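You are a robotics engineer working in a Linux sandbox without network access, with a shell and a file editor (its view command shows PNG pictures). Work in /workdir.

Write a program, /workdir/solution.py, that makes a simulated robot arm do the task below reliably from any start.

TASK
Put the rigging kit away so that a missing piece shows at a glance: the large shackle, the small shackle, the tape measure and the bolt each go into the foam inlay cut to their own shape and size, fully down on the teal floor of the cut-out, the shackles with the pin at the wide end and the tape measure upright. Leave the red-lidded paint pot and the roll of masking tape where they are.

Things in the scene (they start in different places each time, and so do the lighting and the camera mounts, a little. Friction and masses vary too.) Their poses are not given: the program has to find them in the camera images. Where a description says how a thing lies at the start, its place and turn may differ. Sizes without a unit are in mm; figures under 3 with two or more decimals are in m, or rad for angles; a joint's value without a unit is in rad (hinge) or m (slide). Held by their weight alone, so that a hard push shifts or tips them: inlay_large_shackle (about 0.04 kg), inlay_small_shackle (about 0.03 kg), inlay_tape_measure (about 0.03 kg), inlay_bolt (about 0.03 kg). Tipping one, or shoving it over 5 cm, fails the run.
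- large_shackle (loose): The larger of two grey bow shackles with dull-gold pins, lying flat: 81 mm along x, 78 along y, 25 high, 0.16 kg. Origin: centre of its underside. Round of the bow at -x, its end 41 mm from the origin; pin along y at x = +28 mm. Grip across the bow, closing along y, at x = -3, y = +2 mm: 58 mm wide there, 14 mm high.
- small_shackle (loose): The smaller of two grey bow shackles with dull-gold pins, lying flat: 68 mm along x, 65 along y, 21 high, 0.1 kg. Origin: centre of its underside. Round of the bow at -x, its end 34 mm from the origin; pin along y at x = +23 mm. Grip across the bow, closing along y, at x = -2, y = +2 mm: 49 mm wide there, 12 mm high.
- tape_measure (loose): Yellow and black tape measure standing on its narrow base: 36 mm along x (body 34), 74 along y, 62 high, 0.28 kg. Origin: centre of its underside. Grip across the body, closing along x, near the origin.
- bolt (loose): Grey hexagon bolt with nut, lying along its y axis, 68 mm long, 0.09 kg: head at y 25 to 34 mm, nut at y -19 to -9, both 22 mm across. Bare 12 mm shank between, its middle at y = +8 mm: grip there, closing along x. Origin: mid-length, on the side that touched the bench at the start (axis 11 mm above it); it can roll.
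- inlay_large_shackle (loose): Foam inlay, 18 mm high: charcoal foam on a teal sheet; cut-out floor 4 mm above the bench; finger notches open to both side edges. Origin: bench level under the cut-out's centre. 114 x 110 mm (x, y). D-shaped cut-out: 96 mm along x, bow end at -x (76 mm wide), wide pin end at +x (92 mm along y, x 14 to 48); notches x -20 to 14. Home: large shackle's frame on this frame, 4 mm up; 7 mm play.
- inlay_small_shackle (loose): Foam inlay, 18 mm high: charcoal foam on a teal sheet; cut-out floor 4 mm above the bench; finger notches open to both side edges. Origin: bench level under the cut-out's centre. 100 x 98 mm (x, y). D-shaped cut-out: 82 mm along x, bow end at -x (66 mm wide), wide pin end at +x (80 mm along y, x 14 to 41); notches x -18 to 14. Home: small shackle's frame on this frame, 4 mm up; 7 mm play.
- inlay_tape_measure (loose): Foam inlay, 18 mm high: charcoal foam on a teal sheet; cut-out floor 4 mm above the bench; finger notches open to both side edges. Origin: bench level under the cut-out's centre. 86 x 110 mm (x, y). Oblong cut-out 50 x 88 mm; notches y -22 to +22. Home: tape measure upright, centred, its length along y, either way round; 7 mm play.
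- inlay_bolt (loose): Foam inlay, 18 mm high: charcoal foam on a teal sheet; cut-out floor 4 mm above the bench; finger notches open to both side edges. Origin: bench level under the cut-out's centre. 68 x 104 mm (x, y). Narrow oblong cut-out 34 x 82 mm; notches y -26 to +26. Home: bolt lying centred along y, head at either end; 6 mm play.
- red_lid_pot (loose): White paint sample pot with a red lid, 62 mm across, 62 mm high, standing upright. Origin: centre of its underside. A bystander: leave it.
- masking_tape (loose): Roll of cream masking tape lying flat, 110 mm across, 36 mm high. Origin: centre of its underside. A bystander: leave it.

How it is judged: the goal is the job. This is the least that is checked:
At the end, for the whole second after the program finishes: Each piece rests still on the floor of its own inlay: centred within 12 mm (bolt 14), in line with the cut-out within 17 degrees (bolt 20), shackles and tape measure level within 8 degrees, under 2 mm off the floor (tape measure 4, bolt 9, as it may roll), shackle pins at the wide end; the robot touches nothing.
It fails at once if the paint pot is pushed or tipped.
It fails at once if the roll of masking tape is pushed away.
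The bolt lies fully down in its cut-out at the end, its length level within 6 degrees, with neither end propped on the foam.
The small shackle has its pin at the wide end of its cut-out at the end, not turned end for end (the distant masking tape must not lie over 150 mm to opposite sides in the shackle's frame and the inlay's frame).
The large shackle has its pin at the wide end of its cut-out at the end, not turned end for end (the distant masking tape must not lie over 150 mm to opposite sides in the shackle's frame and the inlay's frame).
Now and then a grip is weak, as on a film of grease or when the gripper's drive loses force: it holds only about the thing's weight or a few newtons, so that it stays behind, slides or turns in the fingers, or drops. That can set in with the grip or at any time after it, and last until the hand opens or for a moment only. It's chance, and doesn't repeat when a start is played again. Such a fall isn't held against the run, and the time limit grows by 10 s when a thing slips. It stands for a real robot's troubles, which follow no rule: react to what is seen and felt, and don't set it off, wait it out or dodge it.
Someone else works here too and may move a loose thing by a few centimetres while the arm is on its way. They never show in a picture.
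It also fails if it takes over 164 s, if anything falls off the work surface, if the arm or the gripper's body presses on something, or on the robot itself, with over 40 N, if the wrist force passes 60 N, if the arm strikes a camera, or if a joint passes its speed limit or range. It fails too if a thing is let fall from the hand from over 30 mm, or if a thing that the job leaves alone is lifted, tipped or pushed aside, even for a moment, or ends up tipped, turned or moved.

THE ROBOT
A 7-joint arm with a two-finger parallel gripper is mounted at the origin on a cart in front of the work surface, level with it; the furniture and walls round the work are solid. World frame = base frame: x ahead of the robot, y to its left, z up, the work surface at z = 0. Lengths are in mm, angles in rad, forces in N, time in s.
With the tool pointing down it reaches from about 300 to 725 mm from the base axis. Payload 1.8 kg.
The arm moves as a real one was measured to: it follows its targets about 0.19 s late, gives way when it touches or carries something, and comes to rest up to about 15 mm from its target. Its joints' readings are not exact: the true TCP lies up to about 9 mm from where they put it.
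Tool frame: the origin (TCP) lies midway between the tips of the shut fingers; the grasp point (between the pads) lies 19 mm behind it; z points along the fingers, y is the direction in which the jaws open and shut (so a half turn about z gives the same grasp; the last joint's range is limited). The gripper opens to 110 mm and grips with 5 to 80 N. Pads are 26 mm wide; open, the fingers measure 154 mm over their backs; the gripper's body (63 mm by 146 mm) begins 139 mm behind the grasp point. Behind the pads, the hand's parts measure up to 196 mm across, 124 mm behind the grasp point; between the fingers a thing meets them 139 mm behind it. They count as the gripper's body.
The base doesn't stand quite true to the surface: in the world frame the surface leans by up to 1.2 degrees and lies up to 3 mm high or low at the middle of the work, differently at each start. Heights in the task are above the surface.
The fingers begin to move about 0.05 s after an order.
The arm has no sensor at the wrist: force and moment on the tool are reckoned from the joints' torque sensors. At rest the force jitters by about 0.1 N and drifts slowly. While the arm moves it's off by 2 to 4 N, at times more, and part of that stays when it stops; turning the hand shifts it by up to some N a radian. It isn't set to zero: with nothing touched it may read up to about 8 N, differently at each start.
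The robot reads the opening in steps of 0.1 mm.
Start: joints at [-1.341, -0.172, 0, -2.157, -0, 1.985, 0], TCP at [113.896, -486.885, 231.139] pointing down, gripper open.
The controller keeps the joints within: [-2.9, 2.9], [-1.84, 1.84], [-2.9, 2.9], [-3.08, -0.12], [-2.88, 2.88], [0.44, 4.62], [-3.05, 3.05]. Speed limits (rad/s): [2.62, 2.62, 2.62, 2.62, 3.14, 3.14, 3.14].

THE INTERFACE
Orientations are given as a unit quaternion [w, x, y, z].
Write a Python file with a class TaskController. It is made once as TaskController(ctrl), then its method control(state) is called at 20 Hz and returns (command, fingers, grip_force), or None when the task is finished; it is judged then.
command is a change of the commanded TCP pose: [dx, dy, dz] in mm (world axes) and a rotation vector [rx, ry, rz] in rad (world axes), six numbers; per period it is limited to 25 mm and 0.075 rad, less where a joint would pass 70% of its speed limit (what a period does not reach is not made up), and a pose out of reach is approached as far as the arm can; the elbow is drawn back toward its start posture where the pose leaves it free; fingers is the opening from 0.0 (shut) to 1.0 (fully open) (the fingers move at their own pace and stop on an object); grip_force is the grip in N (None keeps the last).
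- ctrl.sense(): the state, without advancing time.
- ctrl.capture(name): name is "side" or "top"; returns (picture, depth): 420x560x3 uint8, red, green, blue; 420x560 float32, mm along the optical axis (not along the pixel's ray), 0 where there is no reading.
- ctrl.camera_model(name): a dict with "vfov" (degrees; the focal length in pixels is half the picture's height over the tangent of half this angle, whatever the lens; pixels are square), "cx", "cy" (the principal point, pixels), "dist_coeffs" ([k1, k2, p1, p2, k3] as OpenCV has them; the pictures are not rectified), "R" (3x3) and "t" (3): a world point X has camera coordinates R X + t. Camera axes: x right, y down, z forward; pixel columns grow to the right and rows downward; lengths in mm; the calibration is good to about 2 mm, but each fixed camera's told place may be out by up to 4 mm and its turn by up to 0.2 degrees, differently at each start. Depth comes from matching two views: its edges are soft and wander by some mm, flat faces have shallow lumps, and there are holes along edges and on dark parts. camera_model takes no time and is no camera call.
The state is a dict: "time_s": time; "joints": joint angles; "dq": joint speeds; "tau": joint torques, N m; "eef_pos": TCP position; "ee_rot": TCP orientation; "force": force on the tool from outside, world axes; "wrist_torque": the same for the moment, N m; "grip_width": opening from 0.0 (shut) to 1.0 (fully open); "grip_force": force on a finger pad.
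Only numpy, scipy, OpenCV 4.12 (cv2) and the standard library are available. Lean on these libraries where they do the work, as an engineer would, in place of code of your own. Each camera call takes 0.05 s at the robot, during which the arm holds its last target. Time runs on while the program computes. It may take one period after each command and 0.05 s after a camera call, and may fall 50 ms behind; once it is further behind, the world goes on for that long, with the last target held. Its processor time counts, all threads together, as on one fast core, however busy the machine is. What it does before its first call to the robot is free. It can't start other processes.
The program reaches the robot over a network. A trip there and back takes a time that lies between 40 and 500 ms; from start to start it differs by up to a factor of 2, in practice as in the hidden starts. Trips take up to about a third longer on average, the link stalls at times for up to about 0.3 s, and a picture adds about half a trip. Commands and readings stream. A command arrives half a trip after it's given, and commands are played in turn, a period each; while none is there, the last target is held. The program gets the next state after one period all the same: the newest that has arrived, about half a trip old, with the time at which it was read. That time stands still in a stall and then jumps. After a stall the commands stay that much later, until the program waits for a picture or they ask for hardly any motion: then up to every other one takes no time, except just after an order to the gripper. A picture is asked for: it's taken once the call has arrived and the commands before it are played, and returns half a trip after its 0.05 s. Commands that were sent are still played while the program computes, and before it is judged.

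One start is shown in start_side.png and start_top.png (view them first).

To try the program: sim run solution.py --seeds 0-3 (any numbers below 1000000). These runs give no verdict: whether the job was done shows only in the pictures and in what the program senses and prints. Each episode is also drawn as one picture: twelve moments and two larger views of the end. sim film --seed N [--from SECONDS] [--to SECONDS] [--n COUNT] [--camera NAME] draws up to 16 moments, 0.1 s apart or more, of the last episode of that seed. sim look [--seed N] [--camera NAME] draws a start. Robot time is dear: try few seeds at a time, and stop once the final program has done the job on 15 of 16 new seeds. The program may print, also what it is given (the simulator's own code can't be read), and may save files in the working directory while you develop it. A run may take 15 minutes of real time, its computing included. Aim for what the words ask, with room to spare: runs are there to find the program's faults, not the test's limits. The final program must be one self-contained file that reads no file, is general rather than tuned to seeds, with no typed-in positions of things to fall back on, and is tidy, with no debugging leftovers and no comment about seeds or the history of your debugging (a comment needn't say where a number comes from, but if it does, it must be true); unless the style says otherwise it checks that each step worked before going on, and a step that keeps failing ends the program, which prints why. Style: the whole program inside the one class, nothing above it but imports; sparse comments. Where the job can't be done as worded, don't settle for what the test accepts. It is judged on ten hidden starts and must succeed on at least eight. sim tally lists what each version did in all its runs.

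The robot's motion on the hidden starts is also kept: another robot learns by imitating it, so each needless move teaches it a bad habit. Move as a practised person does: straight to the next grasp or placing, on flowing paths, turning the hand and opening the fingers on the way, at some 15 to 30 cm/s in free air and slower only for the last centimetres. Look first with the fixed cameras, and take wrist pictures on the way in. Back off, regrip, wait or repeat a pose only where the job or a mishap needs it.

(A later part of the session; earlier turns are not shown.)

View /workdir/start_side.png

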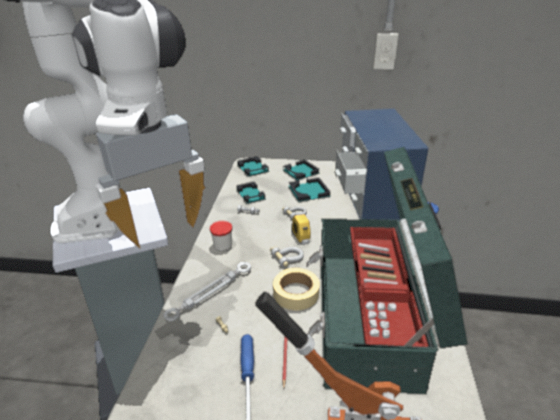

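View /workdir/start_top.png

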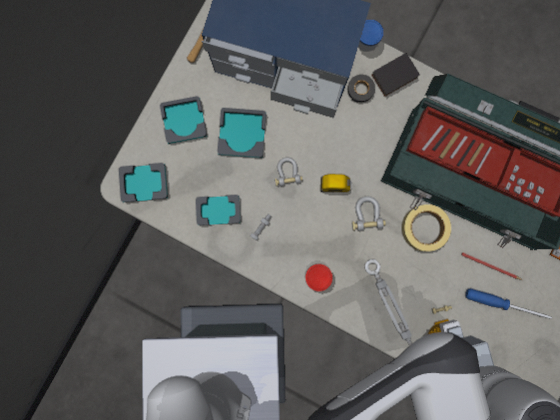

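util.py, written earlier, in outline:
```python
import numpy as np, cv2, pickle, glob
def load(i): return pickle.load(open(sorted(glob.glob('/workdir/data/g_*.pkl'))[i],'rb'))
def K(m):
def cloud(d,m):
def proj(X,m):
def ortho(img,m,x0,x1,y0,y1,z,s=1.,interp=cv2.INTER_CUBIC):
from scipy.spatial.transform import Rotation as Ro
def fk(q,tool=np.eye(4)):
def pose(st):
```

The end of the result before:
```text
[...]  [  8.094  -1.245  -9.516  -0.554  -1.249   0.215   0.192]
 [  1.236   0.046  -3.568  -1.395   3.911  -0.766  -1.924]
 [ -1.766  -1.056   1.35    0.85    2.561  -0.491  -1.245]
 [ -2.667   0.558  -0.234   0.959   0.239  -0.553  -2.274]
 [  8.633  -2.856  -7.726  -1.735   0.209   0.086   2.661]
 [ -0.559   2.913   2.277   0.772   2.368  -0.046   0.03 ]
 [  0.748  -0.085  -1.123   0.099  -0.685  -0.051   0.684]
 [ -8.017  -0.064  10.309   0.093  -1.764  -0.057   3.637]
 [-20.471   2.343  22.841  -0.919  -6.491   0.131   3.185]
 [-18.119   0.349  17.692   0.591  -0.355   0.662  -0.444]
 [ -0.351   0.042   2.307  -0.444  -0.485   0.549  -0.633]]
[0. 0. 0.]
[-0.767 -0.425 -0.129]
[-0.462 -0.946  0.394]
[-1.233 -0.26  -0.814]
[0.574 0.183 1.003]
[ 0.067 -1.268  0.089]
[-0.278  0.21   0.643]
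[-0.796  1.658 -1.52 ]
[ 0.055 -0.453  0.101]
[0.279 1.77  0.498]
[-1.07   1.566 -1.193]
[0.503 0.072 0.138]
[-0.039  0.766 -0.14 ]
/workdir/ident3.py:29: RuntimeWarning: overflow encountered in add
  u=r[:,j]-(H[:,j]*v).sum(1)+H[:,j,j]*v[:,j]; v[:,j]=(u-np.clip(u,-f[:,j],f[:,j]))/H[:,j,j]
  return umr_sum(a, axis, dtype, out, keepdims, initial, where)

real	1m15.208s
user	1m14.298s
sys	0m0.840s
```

```bash
cd /workdir; python3 - <<'E'
from util import *
d=load(2); m=d['top_m']; im=d['top'][0][0]; dp=np.median([x[1] for x in d['top']],0)
X=cloud(dp,m); ok=dp>0
H=np.full((230,340),-50.); i=((950-X[...,0][ok])/4).astype(int); j=((450-X[...,1][ok])/4).astype(int); k=(i>=0)&(i<230)&(j>=0)&(j<340)
np.maximum.at(H,(i[k],j[k]),X[...,2][ok][k])
C=cv2.resize(cv2.applyColorMap(np.clip((H+20)*.8,0,255).astype(np.uint8),cv2.COLORMAP_TURBO),None,fx=4,fy=4,interpolation=0)
for x in range(100,950,50):
  for y in range(-850,450,50):
    h=H[(950-x)//4-1:(950-x)//4+2,(450-y)//4-1:(450-y)//4+2].max()
    if h>25: cv2.putText(C,'%d'%h,(450-y-10,950-x),0,.4,(255,255,255))
for x in range(100,950,100): cv2.putText(C,'%d'%x,(0,950-x),0,.5,(0,255,255))
for y in range(-800,450,100): cv2.putText(C,'%d'%y,(450-y,915),0,.5,(0,255,255))
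cv2.imwrite('a.png',C)
T=[];S=[]
for i in range(8):
    d=load(i); im=np.mean([x[0] for x in d['top']],0).astype(np.float32); L=np.log(im+5); y=((L[...,1]-L[...,2]>1.2)&(L[...,0]-L[...,1]<.3)).astype(np.uint8)
    n,l,s,c=cv2.connectedComponentsWithStats(y); c=c[1+np.argmax(s[1:,4])]; P=cloud(d['top'][0][1],d['top_m'])[int(c[1]),int(c[0])]*[1,1,.5]
    for cam,O,z in (('top',T,8),('side',S,9)):
        c=proj(P,d[cam+'_m']); im=np.mean([x[0] for x in d[cam]],0).astype(np.uint8)[...,::-1]
        O.append(cv2.warpAffine(im,np.array([[z,0,180-z*c[0]],[0,z,170-z*c[1]]]),(360,340),flags=cv2.INTER_LANCZOS4))
cv2.imwrite('b.png',np.vstack([np.hstack(x) for x in (T[:4],S[:4],T[4:],S[4:])]))
E
```

View /workdir/a.png

View /workdir/b.png

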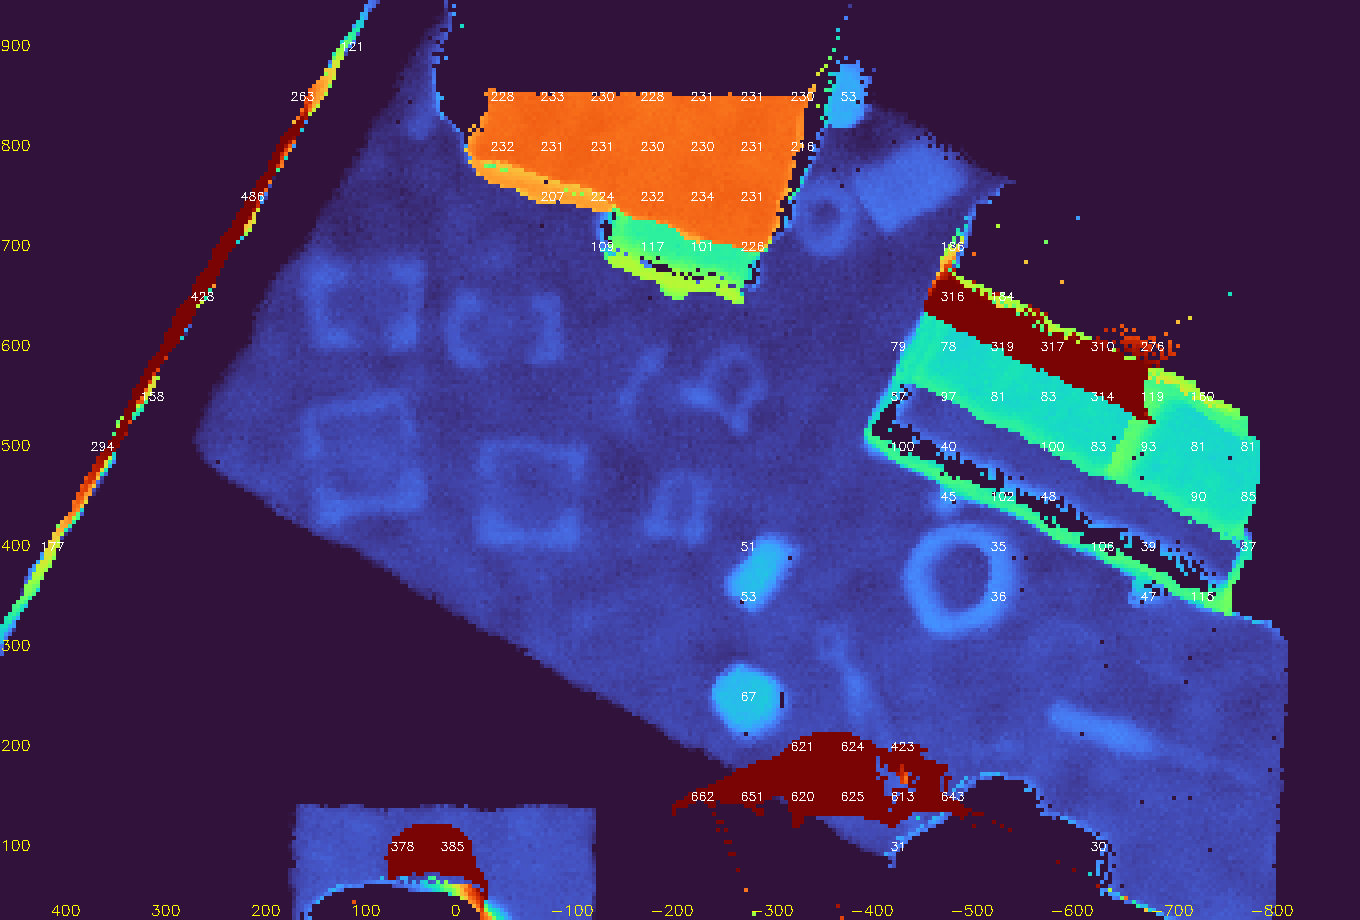

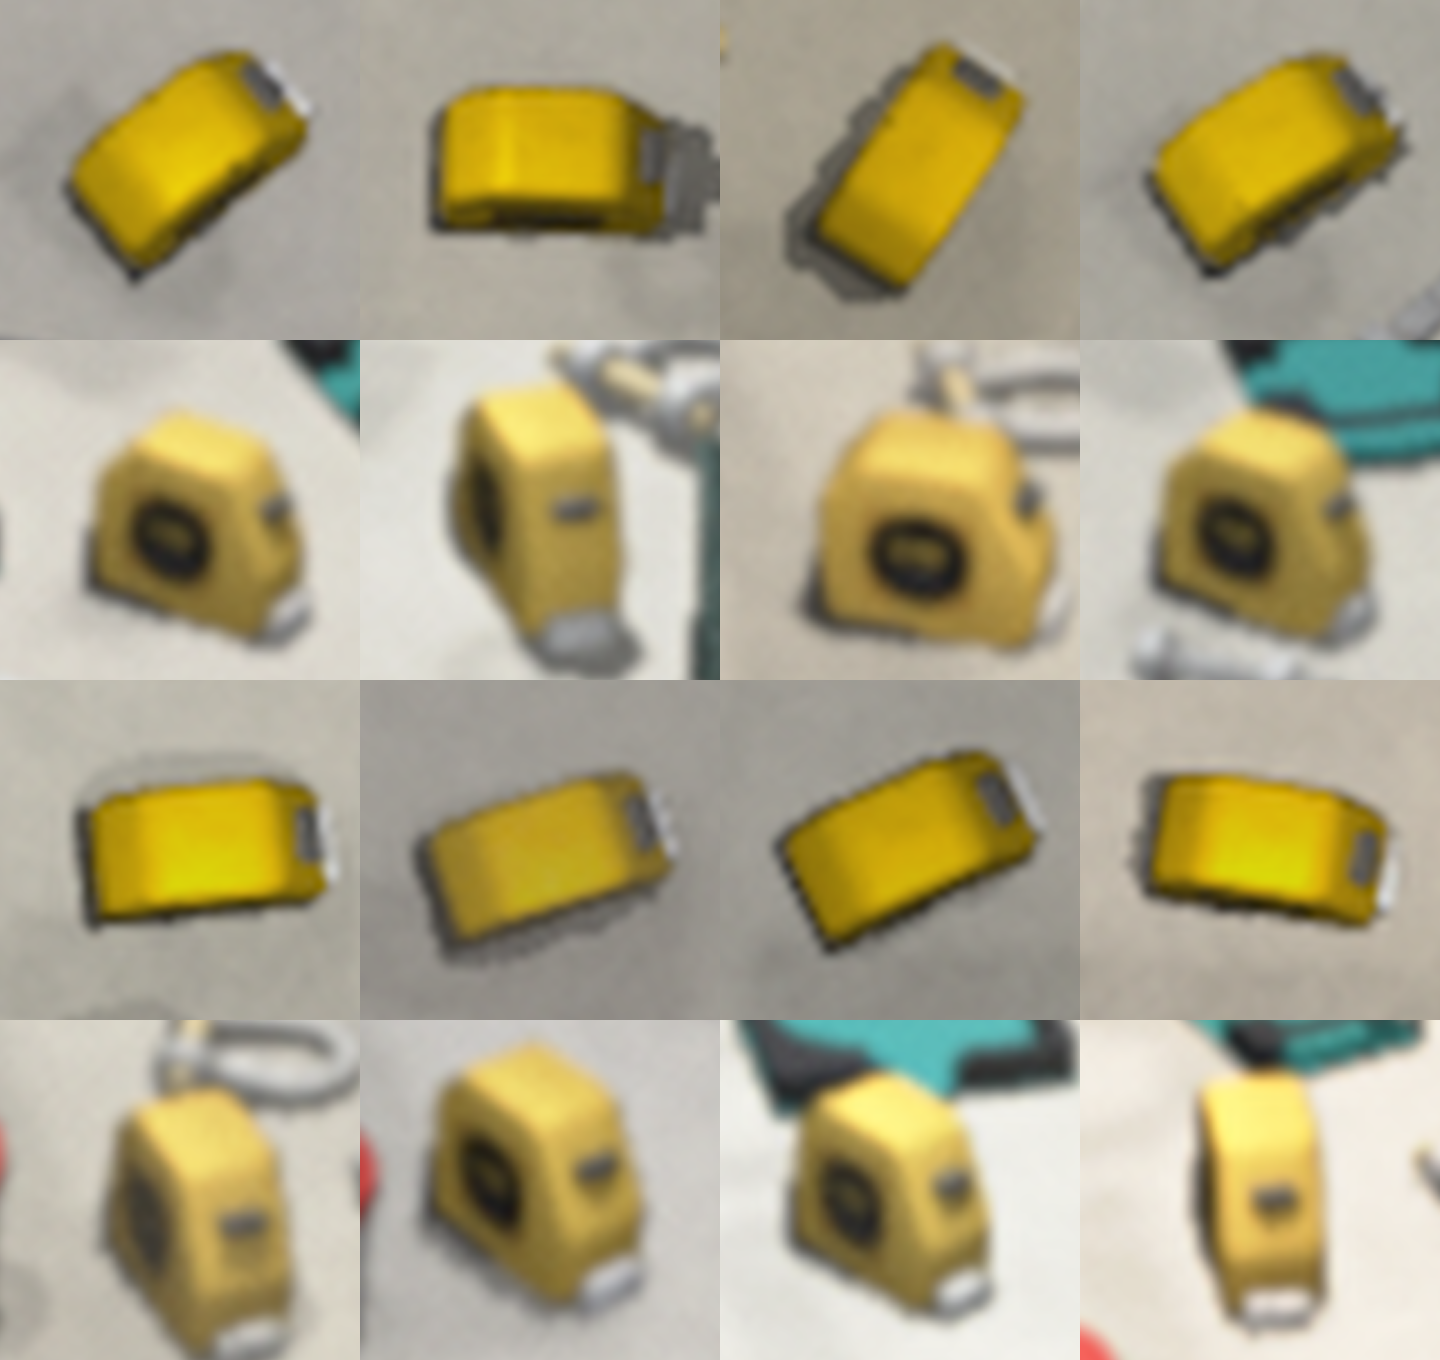

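```bash
cd /workdir; cat > geo.py <<'E'
from util import *
from scipy.optimize import least_squares
S=4
COL=dict(bench=(1,1,1),metal=(.88,.9,1.0),gold=(1.1,1.0,.7),teal=(.25,.85,.92),foam=(.36,.38,.44),yellow=(1.1,.9,.2),finger=(.65,.48,.25))
def feat(im):
    L=np.log(im+.04); return np.dstack([np.arcsinh((L[...,2]-(L[...,0]+L[...,1])/2)/.1),np.arcsinh((L[...,1]-L[...,0])/.15)])
def box(x0,x1,y0,y1,z0,z1): return np.array([[x,y,z] for x in(x0,x1) for y in(y0,y1) for z in(z0,z1)],float)
def rod(x,z,r,y0,y1,n=10):
    a=np.arange(n)*2*np.pi/n; return np.array([[x+r*np.cos(t),y,z+r*np.sin(t)] for t in a for y in(y0,y1)])
def prism(xy,z0,z1): return np.array([[x,y,z] for x,y in xy for z in(z0,z1)],float)
def shackle(k,g):
    xc,r,tr,ey,et,er,pr,hy,hw,py,z0,z1,am,yo=g
    a=np.radians(np.linspace(-am,am,9)); line=[(28,yo-ey)]+[(xc-r*np.cos(t),yo+r*np.sin(t)) for t in a]+[(28,yo+ey)]
    line=np.array(line); tang=np.gradient(line,axis=0); tang/=np.linalg.norm(tang,axis=1)[:,None]; b=np.arange(8)*np.pi/4
    rings=[np.c_[p[0]+tr*np.cos(b)*t[1],p[1]-tr*np.cos(b)*t[0],z0+(z1-z0)*(p[0]+34)/62+tr*np.sin(b)] for p,t in zip(line,tang)]
    P=[(np.vstack(rings[i:i+2]),'metal') for i in range(len(rings)-1)]
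    P+=[(rod(28,z1,pr,a,b),'gold') for a,b in((hy+5,yo-ey-et),(yo-ey+et,yo+ey-et),(yo+ey+et,py))]+[(rod(28,z1,hw,hy,hy+5),'gold')]
    P+=[(rod(28,z1,er,yo+s*ey-et,yo+s*ey+et),'metal') for s in(-1,1)]
    return [(p*k,m) for p,m in P]
G0=dict(shackle=[-12,22.5,6.5,18,6.5,12.5,6.5,-39,9,39,7,12.5,105,2],bolt=[6,11,25,-19,-9,-34,11],tape=[17,34,40,-16,62,-34,22,34],finger=[12,2,13,24,75,13,24,118,0])
def bolt(g):
    r,R,h,n0,n1,e,z=g; return [(rod(0,z,r,e,34),'metal'),(rod(0,z,R,h,34),'metal'),(rod(0,z,R,n0,n1),'metal')]
def tape(g):
    w,y1,z1,y2,h,y3,y4,z3=g; return [(np.array([[x,y,z] for x in(-w,w) for y,z in((y1,0),(y1,z1),(y4,h),(y2,h),(y3,z3),(y3,0))],float),'yellow')]
def finger(g,w):
    a,b,c,d,e,f,h,i,o=g
    return [(np.array([[x*hw,s*(w/2+o+y*th),-z] for hw,th,z in((a,b,0),(c,d,e),(f,h,i)) for x in(-1,1) for y in(0,1)]),'finger') for s in(-1,1)]
def dinlay(X,Y,x,b,w,n):
    a=np.linspace(-1,1,9)*np.pi/2; arc=np.c_[n-(x+n)*np.cos(a),b*np.sin(a)]
    P=[prism([p,q,(-X,q[1]),(-X,p[1])],4,18) for p,q in zip(arc,arc[1:])]+[box(x,X,-Y,Y,4,18)]
    for s in(-1,1): P+=[box(-X,n,s*b,s*Y,4,18),box(14,X,s*w,s*Y,4,18)]
    return [(box(-X,X,-Y,Y,0,4),'teal')]+[(p,'foam') for p in P]
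def oinlay(X,Y,x,y,n):
    return [(box(-X,X,-Y,Y,0,4),'teal')]+[(box(-X,X,s*y,s*Y,4,18),'foam') for s in(-1,1)]+[(box(t*x,t*X,s*n,s*Y,4,18),'foam') for s in(-1,1) for t in(-1,1)]
def mk(p):
    T=np.eye(4);T[:3,:3]=Ro.from_euler('z',p[2]).as_matrix();T[:3,3]=p[0],p[1],p[3];return T
def render(parts,T,m,roi,sig=.7,col=COL):
    u,v,w,h=roi; cv=np.ones((h*S,w*S,3),np.float32); W=[p@T[:3,:3].T+T[:3,3] for p,_ in parts]
    key=[(-1e9 if c=='teal' else -(m['R'][2]@p.mean(0))) for p,(_,c) in zip(W,parts)]
    for i in np.argsort(key):
        uv=((proj(W[i],m)-(u,v)+.5)*S-.5)*16
        cv2.fillConvexPoly(cv,cv2.convexHull(np.int32(np.round(uv))),[float(x) for x in col[parts[i][1]]],8,4)
    return cv2.GaussianBlur(cv2.resize(cv,(w,h),interpolation=cv2.INTER_AREA),(5,5),sig)
def plane(dp,m):
    X=cloud(dp,m)[dp>0]; X=X[(abs(X[:,2])<25)&(X[:,0]>250)&(X[:,0]<720)&(abs(X[:,1]+100)<400)][::5]; A=np.c_[X[:,:2]-(500,-100),np.ones(len(X))]
    return least_squares(lambda c:A@c-X[:,2],[0,0,0],loss='cauchy',f_scale=3).x
def norm(im,dp,m):
    X=cloud(dp,m); ok=(dp>0)&(abs(X[...,2])<12)&(X[...,0]>250)&(X[...,0]<720)&(abs(X[...,1]+100)<400)
    return (im/np.median(im[ok],0)).astype(np.float32)
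def lsq(f,x0,h,**k):
    h=np.array(h,float)
    return least_squares(f,x0,lambda x:np.array([(f(x+d)-f(x-d)) for d in np.diag(h)]).T/(2*h),x_scale=h,**{'loss':'cauchy','f_scale':.5,'max_nfev':12,**k})
E
cat > g1.py <<'E'
from geo import *
# rough poses clicked from the overview picture: (u,v,yaw)
R={0:dict(L=(326,227,3.45),S=(358,146,3.2),B=(370,229,.85),T=(294,181,.65),IL=(195,117,0),IS=(258,223,-.13),IT=(254,124,0),IB=(187,212,.2)),
1:dict(L=(350,232,3.0),S=(302,146,3.5),B=(292,215,.5),T=(335,180,0),IL=(174,130,-.15),IS=(228,205,-.1),IT=(239,138,-.1),IB=(165,188,0)),
2:dict(L=(322,160,2.65),S=(301,209,3.05),B=(286,154,1),T=(339,234,.9),IL=(169,191,.2),IS=(240,205,0),IT=(169,128,0),IB=(228,136,0)),
3:dict(L=(362,236,2.7),S=(293,248,3.1),B=(319,202,.75),T=(296,185,.55),IL=(190,113,-.2),IS=(160,178,0.05),IT=(250,147,-.2),IB=(211,223,-.1)),
5:dict(L=(332,168,3.0),S=(289,165,3.1),B=(279,202,.95),T=(333,242,.3),IL=(219,204,0),IS=(181,125,0),IT=(240,148,0.1),IB=(161,191,0))}
M=dict(L=shackle(1,G0['shackle']),S=shackle(.835,G0['shackle']),B=bolt(G0['bolt']),T=tape(G0['tape']),IL=dinlay(57,55,48,38,46,-20),IS=dinlay(50,49,41,33,40,-18),IT=oinlay(43,55,25,44,22),IB=oinlay(34,52,17,41,26))
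rows=[];out=[]
for i,r in R.items():
    d=load(i); row={}; pl=plane(np.mean([x[1] for x in d['top']],0)*np.all([x[1]>0 for x in d['top']],0),d['top_m']); print(i,pl*[100,100,1],[plane(x[1],d[c+'_m'])*[100,100,1] for c in('top','side') for x in d[c][:2]])
    for n,(u,v,a) in r.items():
        X=cloud(np.where(d['top'][0][1]>0,d['top'][0][1],1320),d['top_m'])[v,u]; p=np.array([X[0],X[1],a]); z=pl@[X[0]-500,X[1]+100,1]; ps=[]
        for c in('top','side'):
            m=d[c+'_m']; im=norm(np.mean([x[0] for x in d[c]],0),d[c][0][1],m); uv=np.int32(proj(np.array([p[0],p[1],z+(25 if n=='T' else 10)]),m)); hw=32 if c=='top' else 24; roi=(uv[0]-hw,uv[1]-hw,2*hw,2*hw); o=im[roi[1]:roi[1]+2*hw,roi[0]:roi[0]+2*hw]; F=feat(o)
            f=lambda x:(feat(render(M[n],mk([*x,z]),m,roi))-F).ravel()
            p=lsq(f,p,[1,1,.03]).x; ps.append(p); out.append((i,n,c,m,roi,o,p,z)); rr=render(M[n],mk([*p,z]),m,roi)
            row.setdefault(c,[]).append(cv2.resize(np.vstack([o[...,::-1]*150,np.dstack([feat(o)-feat(rr),0*o[...,0]])*70+128]).clip(0,255).astype(np.uint8),(200,400),interpolation=cv2.INTER_CUBIC))
        print('  ',n,ps[0],ps[1]-ps[0])
    rows.append(np.vstack([np.hstack(row[c]) for c in row]))
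pickle.dump(out,open('data/fits.pkl','wb')); cv2.imwrite('a.png',np.vstack(rows[1:3]))
E
time OMP_NUM_THREADS=1 python3 g1.py
```

View /workdir/a.png

```text
0 [2.224 0.128 3.212] [array([2.142, 0.062, 3.243]), array([2.065, 0.139, 3.409]), array([ 3.116, -0.148,  0.959]), array([2.764, 0.156, 0.929])]
   L [ 414.22  -272.437    3.528] [-2.591 -5.875  0.004]
   S [ 609.928 -356.357    3.232] [-10.16   -3.524  -0.576]
   B [ 405.945 -383.815    0.808] [-2.771 -6.468  0.058]
   T [ 520.57  -202.827    0.705] [-1.442  1.118 -0.027]
   IL [683.473  37.035   0.038] [-0.502 -7.504 -0.012]
   IS [ 423.448 -115.093   -0.128] [-0.382 -5.716 -0.033]
   IT [ 664.275 -105.998    0.006] [-0.791 -2.555 -0.011]
   IB [452.049  54.273   0.188] [ 1.453 -4.265 -0.078]
1 [ 1.014  1.665 -4.585] [array([ 1.053,  1.656, -4.439]), array([ 1.012,  1.719, -4.224]), array([1.23 , 1.765, 6.859]), array([1.283, 1.609, 6.296])]
   L [ 401.543 -334.619    2.852] [ 0.764 12.355  0.027]
   S [ 618.212 -218.115    3.551] [-2.099 13.103  0.2  ]
   B [ 443.205 -192.469    0.533] [ 0.591 17.502 -0.085]
   T [ 524.124 -301.028   -0.086] [-0.235  8.96  -0.172]
   IL [663.142  89.471  -0.164] [ 3.465 18.474 -0.014]
   IS [473.323 -40.43   -0.184] [ 1.583 15.945 -0.016]
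   IT [638.905 -70.726  -0.145] [ 3.627 17.758 -0.05 ]
   IB [519.567 112.258   0.04 ] [ 2.494 19.026 -0.103]
2 [-1.64   0.348 -1.147] [array([-1.485,  0.356, -1.022]), array([-1.536,  0.379, -0.846]), array([-0.696,  0.068, -1.982]), array([-0.956, -0.057, -2.14 ])]
   L [ 565.944 -280.983    2.634] [ 5.251 -9.496 -0.024]
   S [ 447.808 -228.488    3.008] [ 4.587 -7.353 -0.078]
   B [ 575.956 -195.091    0.95 ] [ 4.227 -8.849  0.091]
   T [ 382.825 -310.22     0.929] [ 4.143 -2.328  0.02 ]
   IL [492.841  85.346   0.178] [ 7.313 -7.26   0.001]
   IS [457.452 -81.61   -0.04 ] [ 5.738 -6.411 -0.045]
   IT [645.62   83.843   0.006] [  3.914 -10.104  -0.04 ]
   IB [621.233 -55.419  -0.02 ] [ 5.741 -4.537 -0.059]
3 [0.085 1.205 3.431] [array([0.006, 1.216, 3.31 ]), array([0.154, 1.269, 3.679]), array([0.095, 1.412, 1.672]), array([-0.108,  1.47 ,  1.387])]
   L [ 416.987 -353.241    2.672] [-4.309  0.086 -0.022]
   S [ 385.212 -188.787    3.002] [-4.566 -0.811  0.022]
   B [ 495.094 -250.084    0.754] [-3.334 -1.114 -0.03 ]
   T [ 533.213 -196.683    0.586] [-1.945  3.005 -0.154]
   IL [707.129  64.033  -0.198] [-4.27   1.225 -0.012]
   IS [547.842 130.26    0.085] [-3.143  0.56  -0.008]
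   IT [625.029 -82.519  -0.201] [-2.539  2.255 -0.03 ]
   IB [441.607   7.878  -0.136] [-3.312  3.49  -0.086]
5 [-0.75   0.379 -4.2  ] [array([-0.82 ,  0.369, -3.935]), array([-0.655,  0.398, -4.068]), array([-0.503,  0.687,  7.854]), array([-0.463,  0.392,  7.106])]
   L [ 558.906 -302.627    2.911] [ 6.95   7.867 -0.052]
   S [ 567.493 -196.677    3.119] [ 6.976 12.154  0.021]
   B [ 472.576 -174.028    0.922] [ 6.442 14.306  0.104]
   T [ 380.048 -306.088    0.335] [ 4.263  9.649 -0.247]
   IL [463.313 -30.444  -0.045] [ 9.032 18.176 -0.012]
   IS [658.089  70.425  -0.064] [10.297 15.018 -0.014]
   IT [602.908 -76.306   0.14 ] [ 9.803 17.905 -0.073]
   IB [494.395 111.17    0.11 ] [10.298 17.295 -0.111]

real	0m16.814s
user	0m14.522s
sys	0m2.096s
```

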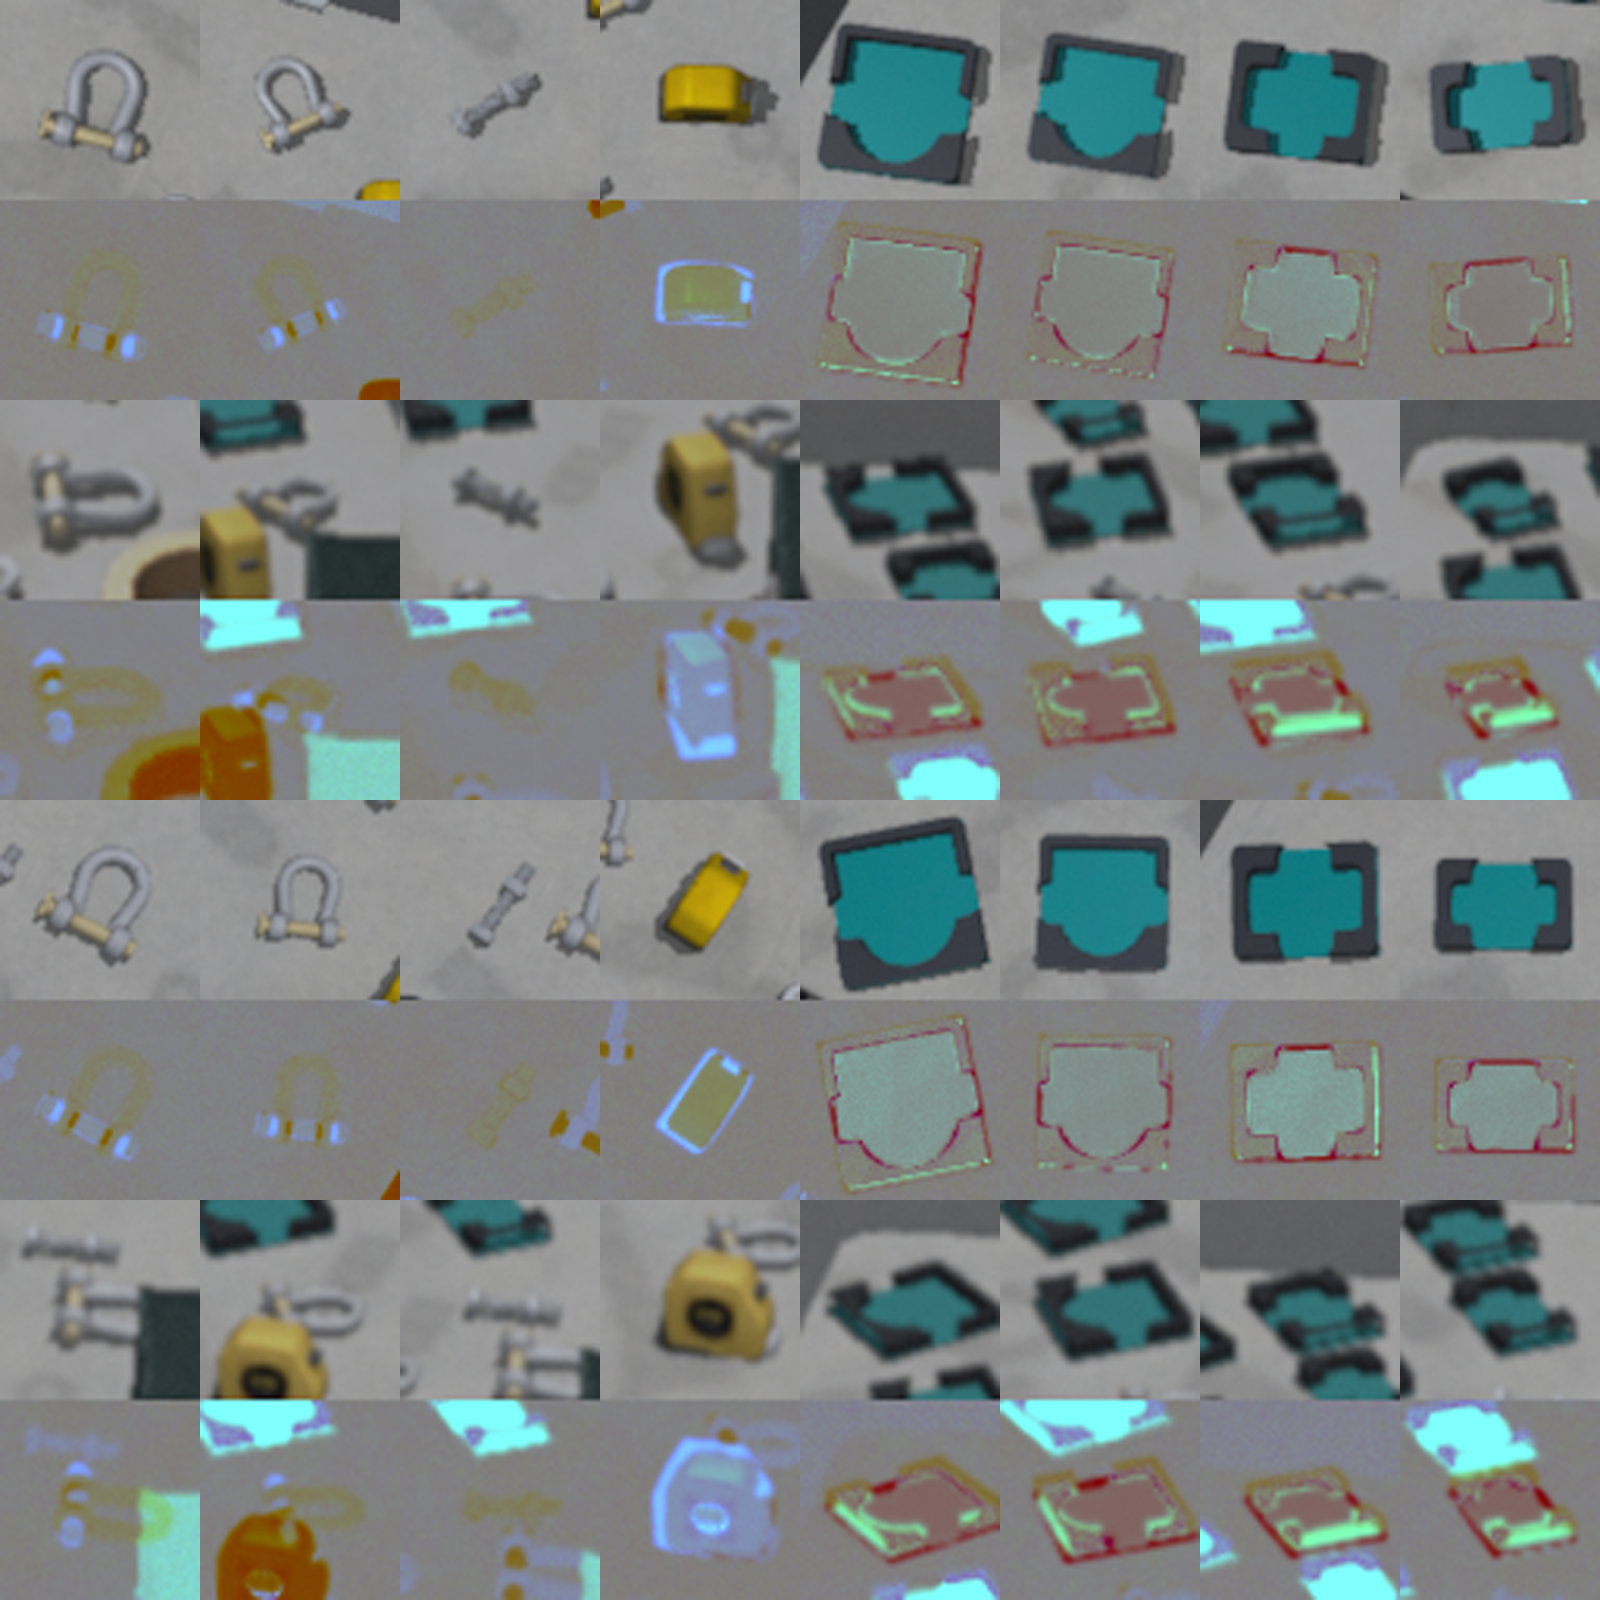

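```bash
cd /workdir; cat > g2.py <<'E'
from geo import *
import sys
D=pickle.load(open('data/fits.pkl','rb'))
def run(names,build,g0,hg,mats,sd):
    items=[list(x) for x in D if x[1] in names]; ng=len(g0)
    x0=np.r_[g0,np.concatenate([np.log(COL[m]) for m in mats]*2),.7,.7]; h=np.r_[hg,[.03]*(6*len(mats)),.05,.05]; pri=np.r_[sd,[.15]*(6*len(mats)),.3,.3]; x=x0.copy()
    def f(x,it,p):
        i,n,c,m,roi,o,_,z=it; k=c=='side'; cc=np.exp(x[ng:-2].reshape(2,-1,3)[int(k)])
        return (feat(render(build(n,x[:ng]),mk([*p,z]),m,roi,x[-2+k],{**COL,**dict(zip(mats,cc))}))-feat(o)).ravel()
    for rep in range(7):
        H=np.diag(1/pri**2); b=(x0-x)/pri**2; keep=[]
        for it in items:
            p=it[6]; r=f(x,it,p); w=1/(1+(r/.5)**2)/.5**2
            Jx=np.array([f(x+d,it,p)-f(x-d,it,p) for d in np.diag(h)]).T/(2*h); hp=np.array([.7,.7,.02]); Jp=np.array([f(x,it,p+d)-f(x,it,p-d) for d in np.diag(hp)]).T/(2*hp)
            A=np.linalg.inv(Jp.T@(Jp*w[:,None])); B=Jp.T@(Jx*w[:,None]); g=-Jp.T@(w*r)
            H+=Jx.T@(Jx*w[:,None])-B.T@A@B; b+=-Jx.T@(w*r)-B.T@A@g; keep.append((A,B,g))
        dx=np.linalg.solve(H,b); x+=dx
        for it,(A,B,g) in zip(items,keep): it[6]=it[6]+A@(g-B@dx)
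    print(names,x[:ng].round(1).tolist(),'\n',mats,np.exp(x[ng:-2]).reshape(2,-1,3).round(2).tolist(),x[-2:])
    for a,b in zip(items[::2],items[1::2]): print('  ',a[0],a[1],b[6]-a[6])
    ims=[cv2.resize(np.vstack([it[5][...,::-1]*150,np.dstack([f(x,it,it[6]).reshape(*it[5].shape[:2],2),0*it[5][...,0]])*70+128]).clip(0,255).astype(np.uint8),(200,400),interpolation=cv2.INTER_CUBIC) for it in items[:8]]
    cv2.imwrite('r_%s.png'%names[0],np.hstack(ims))
def inl(n,g):
    t,e,ar,gr,zt=g
    if n in('IL','IS'):
        X,Y,x,b,w,nn=(57,55,48,38,46,-20) if n=='IL' else (50,49,41,33,40,-18)
        P=dinlay(X+e,Y+e,x+gr,b+gr,w+gr,nn+ar); P+=[(box(-X-e-.3,-X-e,-Y,Y,0,t),'teal2')]
    else:
        X,Y,x,y,nn=(43,55,25,44,22) if n=='IT' else (34,52,17,41,26)
        P=oinlay(X+e,Y+e,x+gr,y+gr,nn+gr); P+=[(box(-X,X,-Y-e-.3,-Y-e,0,t),'teal2')]
    return [(np.where((np.arange(3)==2)&(p==18),zt,p),m) for p,m in P]
COL['teal2']=(.2,.45,.5)
k=sys.argv[1]
if k=='L': run(['L','S'],lambda n,g:shackle(1 if n=='L' else g[-1]/100,g[:-1]),G0['shackle']+[83.5],[.5]*12+[3,.5,.5],['metal','gold'],[3]*10+[.5,.5,10,.2,2])
if k=='B': run(['B'],lambda n,g:bolt(g),G0['bolt'],[.5]*7,['metal'],[1,2,1,1,1,1,1])
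if k=='T': run(['T'],lambda n,g:tape(g),G0['tape'],[.7]*8,['yellow'],[2,1,10,10,2,1,10,10])
if k=='I': run(['IL','IS','IT','IB'],inl,[10,0,0,0,18],[.7]*5,['teal','foam','teal2'],[5,1,3,1,1])
E
export OMP_NUM_THREADS=1; time (for k in L B T I; do python3 g2.py $k > o_$k.txt & done; wait); cat o_?.txt; python3 -c "
import cv2,numpy as np
cv2.imwrite('a.png',np.vstack([cv2.imread('r_%s.png'%k) for k in ('L','B','T','IL')]))"
```

View /workdir/a.png

```text
['B'] [4.9, 9.5, 25.6, -18.6, -9.5, -33.6, 11.0] 
 ['metal'] [[[0.89, 0.91, 0.96]], [[0.9, 0.91, 0.96]]] [0.51  0.734]
   0 B [-3.24  -7.619 -0.007]
   1 B [ 0.084 15.076 -0.022]
   2 B [ 3.933 -9.465 -0.02 ]
   3 B [-5.874 -0.968 -0.031]
   5 B [ 6.233 14.53  -0.035]
['IL', 'IS', 'IT', 'IB'] [11.6, -1.2, 0.3, 0.8, 14.3] 
 ['teal', 'foam', 'teal2'] [[[0.12, 0.47, 0.49], [0.71, 0.74, 0.82], [0.16, 0.64, 0.68]], [[0.13, 0.33, 0.34], [0.14, 0.14, 0.16], [0.16, 0.42, 0.43]]] [0.55  0.875]
   0 IL [-2.232 -9.611  0.002]
   0 IS [-0.269 -5.926 -0.004]
   0 IT [-2.883 -5.612 -0.024]
   0 IB [-1.287 -5.566 -0.054]
   1 IL [ 2.331 16.735 -0.004]
   1 IS [ 1.618 16.726 -0.01 ]
   1 IT [ 2.191 16.924 -0.006]
   1 IB [ 0.452 18.508 -0.04 ]
   2 IL [ 6.378 -8.422 -0.003]
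   2 IS [ 5.593 -7.121  0.001]
   2 IT [ 4.277 -9.356 -0.003]
   2 IB [ 5.128 -6.232 -0.006]
   3 IL [-5.74  -0.339 -0.009]
   3 IS [-4.337  0.224 -0.001]
   3 IT [-5.276  1.985 -0.024]
   3 IB [-4.402  2.392 -0.014]
   5 IL [ 8.275 17.673 -0.   ]
   5 IS [ 9.908 16.001  0.014]
   5 IT [ 7.471 17.418 -0.029]
   5 IB [ 7.841 18.793 -0.055]
['L', 'S'] [-10.8, 23.8, 6.5, 23.4, 7.4, 11.9, 5.8, -38.8, 8.8, 38.4, 6.3, 13.3, 128.6, 1.9, 83.3] 
 ['metal', 'gold'] [[[0.87, 0.89, 0.94], [0.99, 0.92, 0.74]], [[0.79, 0.81, 0.85], [1.07, 1.0, 0.82]]] [0.536 0.935]
   0 L [-2.048 -8.715 -0.   ]
   0 S [-10.329  -4.715  -0.659]
   1 L [ 1.112 14.54   0.   ]
   1 S [ 1.684 14.314  0.021]
   2 L [ 4.986 -8.228 -0.006]
   2 S [ 5.022 -7.692  0.053]
   3 L [-4.428 -0.01  -0.005]
   3 S [-4.644 -0.901  0.   ]
   5 L [ 6.171 13.283 -0.01 ]
   5 S [ 6.375 13.792  0.003]
['T'] [15.8, 32.8, 40.9, -13.0, 58.0, -29.3, 19.6, 24.7] 
 ['yellow'] [[[1.37, 1.16, 0.12]], [[0.86, 0.75, 0.4]]] [0.654 0.673]
   0 T [-2.291 -4.263 -0.083]
   1 T [ 3.719 20.023 -0.026]
   2 T [ 6.006 -3.563 -0.038]
   3 T [-4.521  3.732 -0.087]
   5 T [ 5.718 20.282 -0.013]

real	0m31.640s
user	1m8.958s
sys	0m0.503s
```

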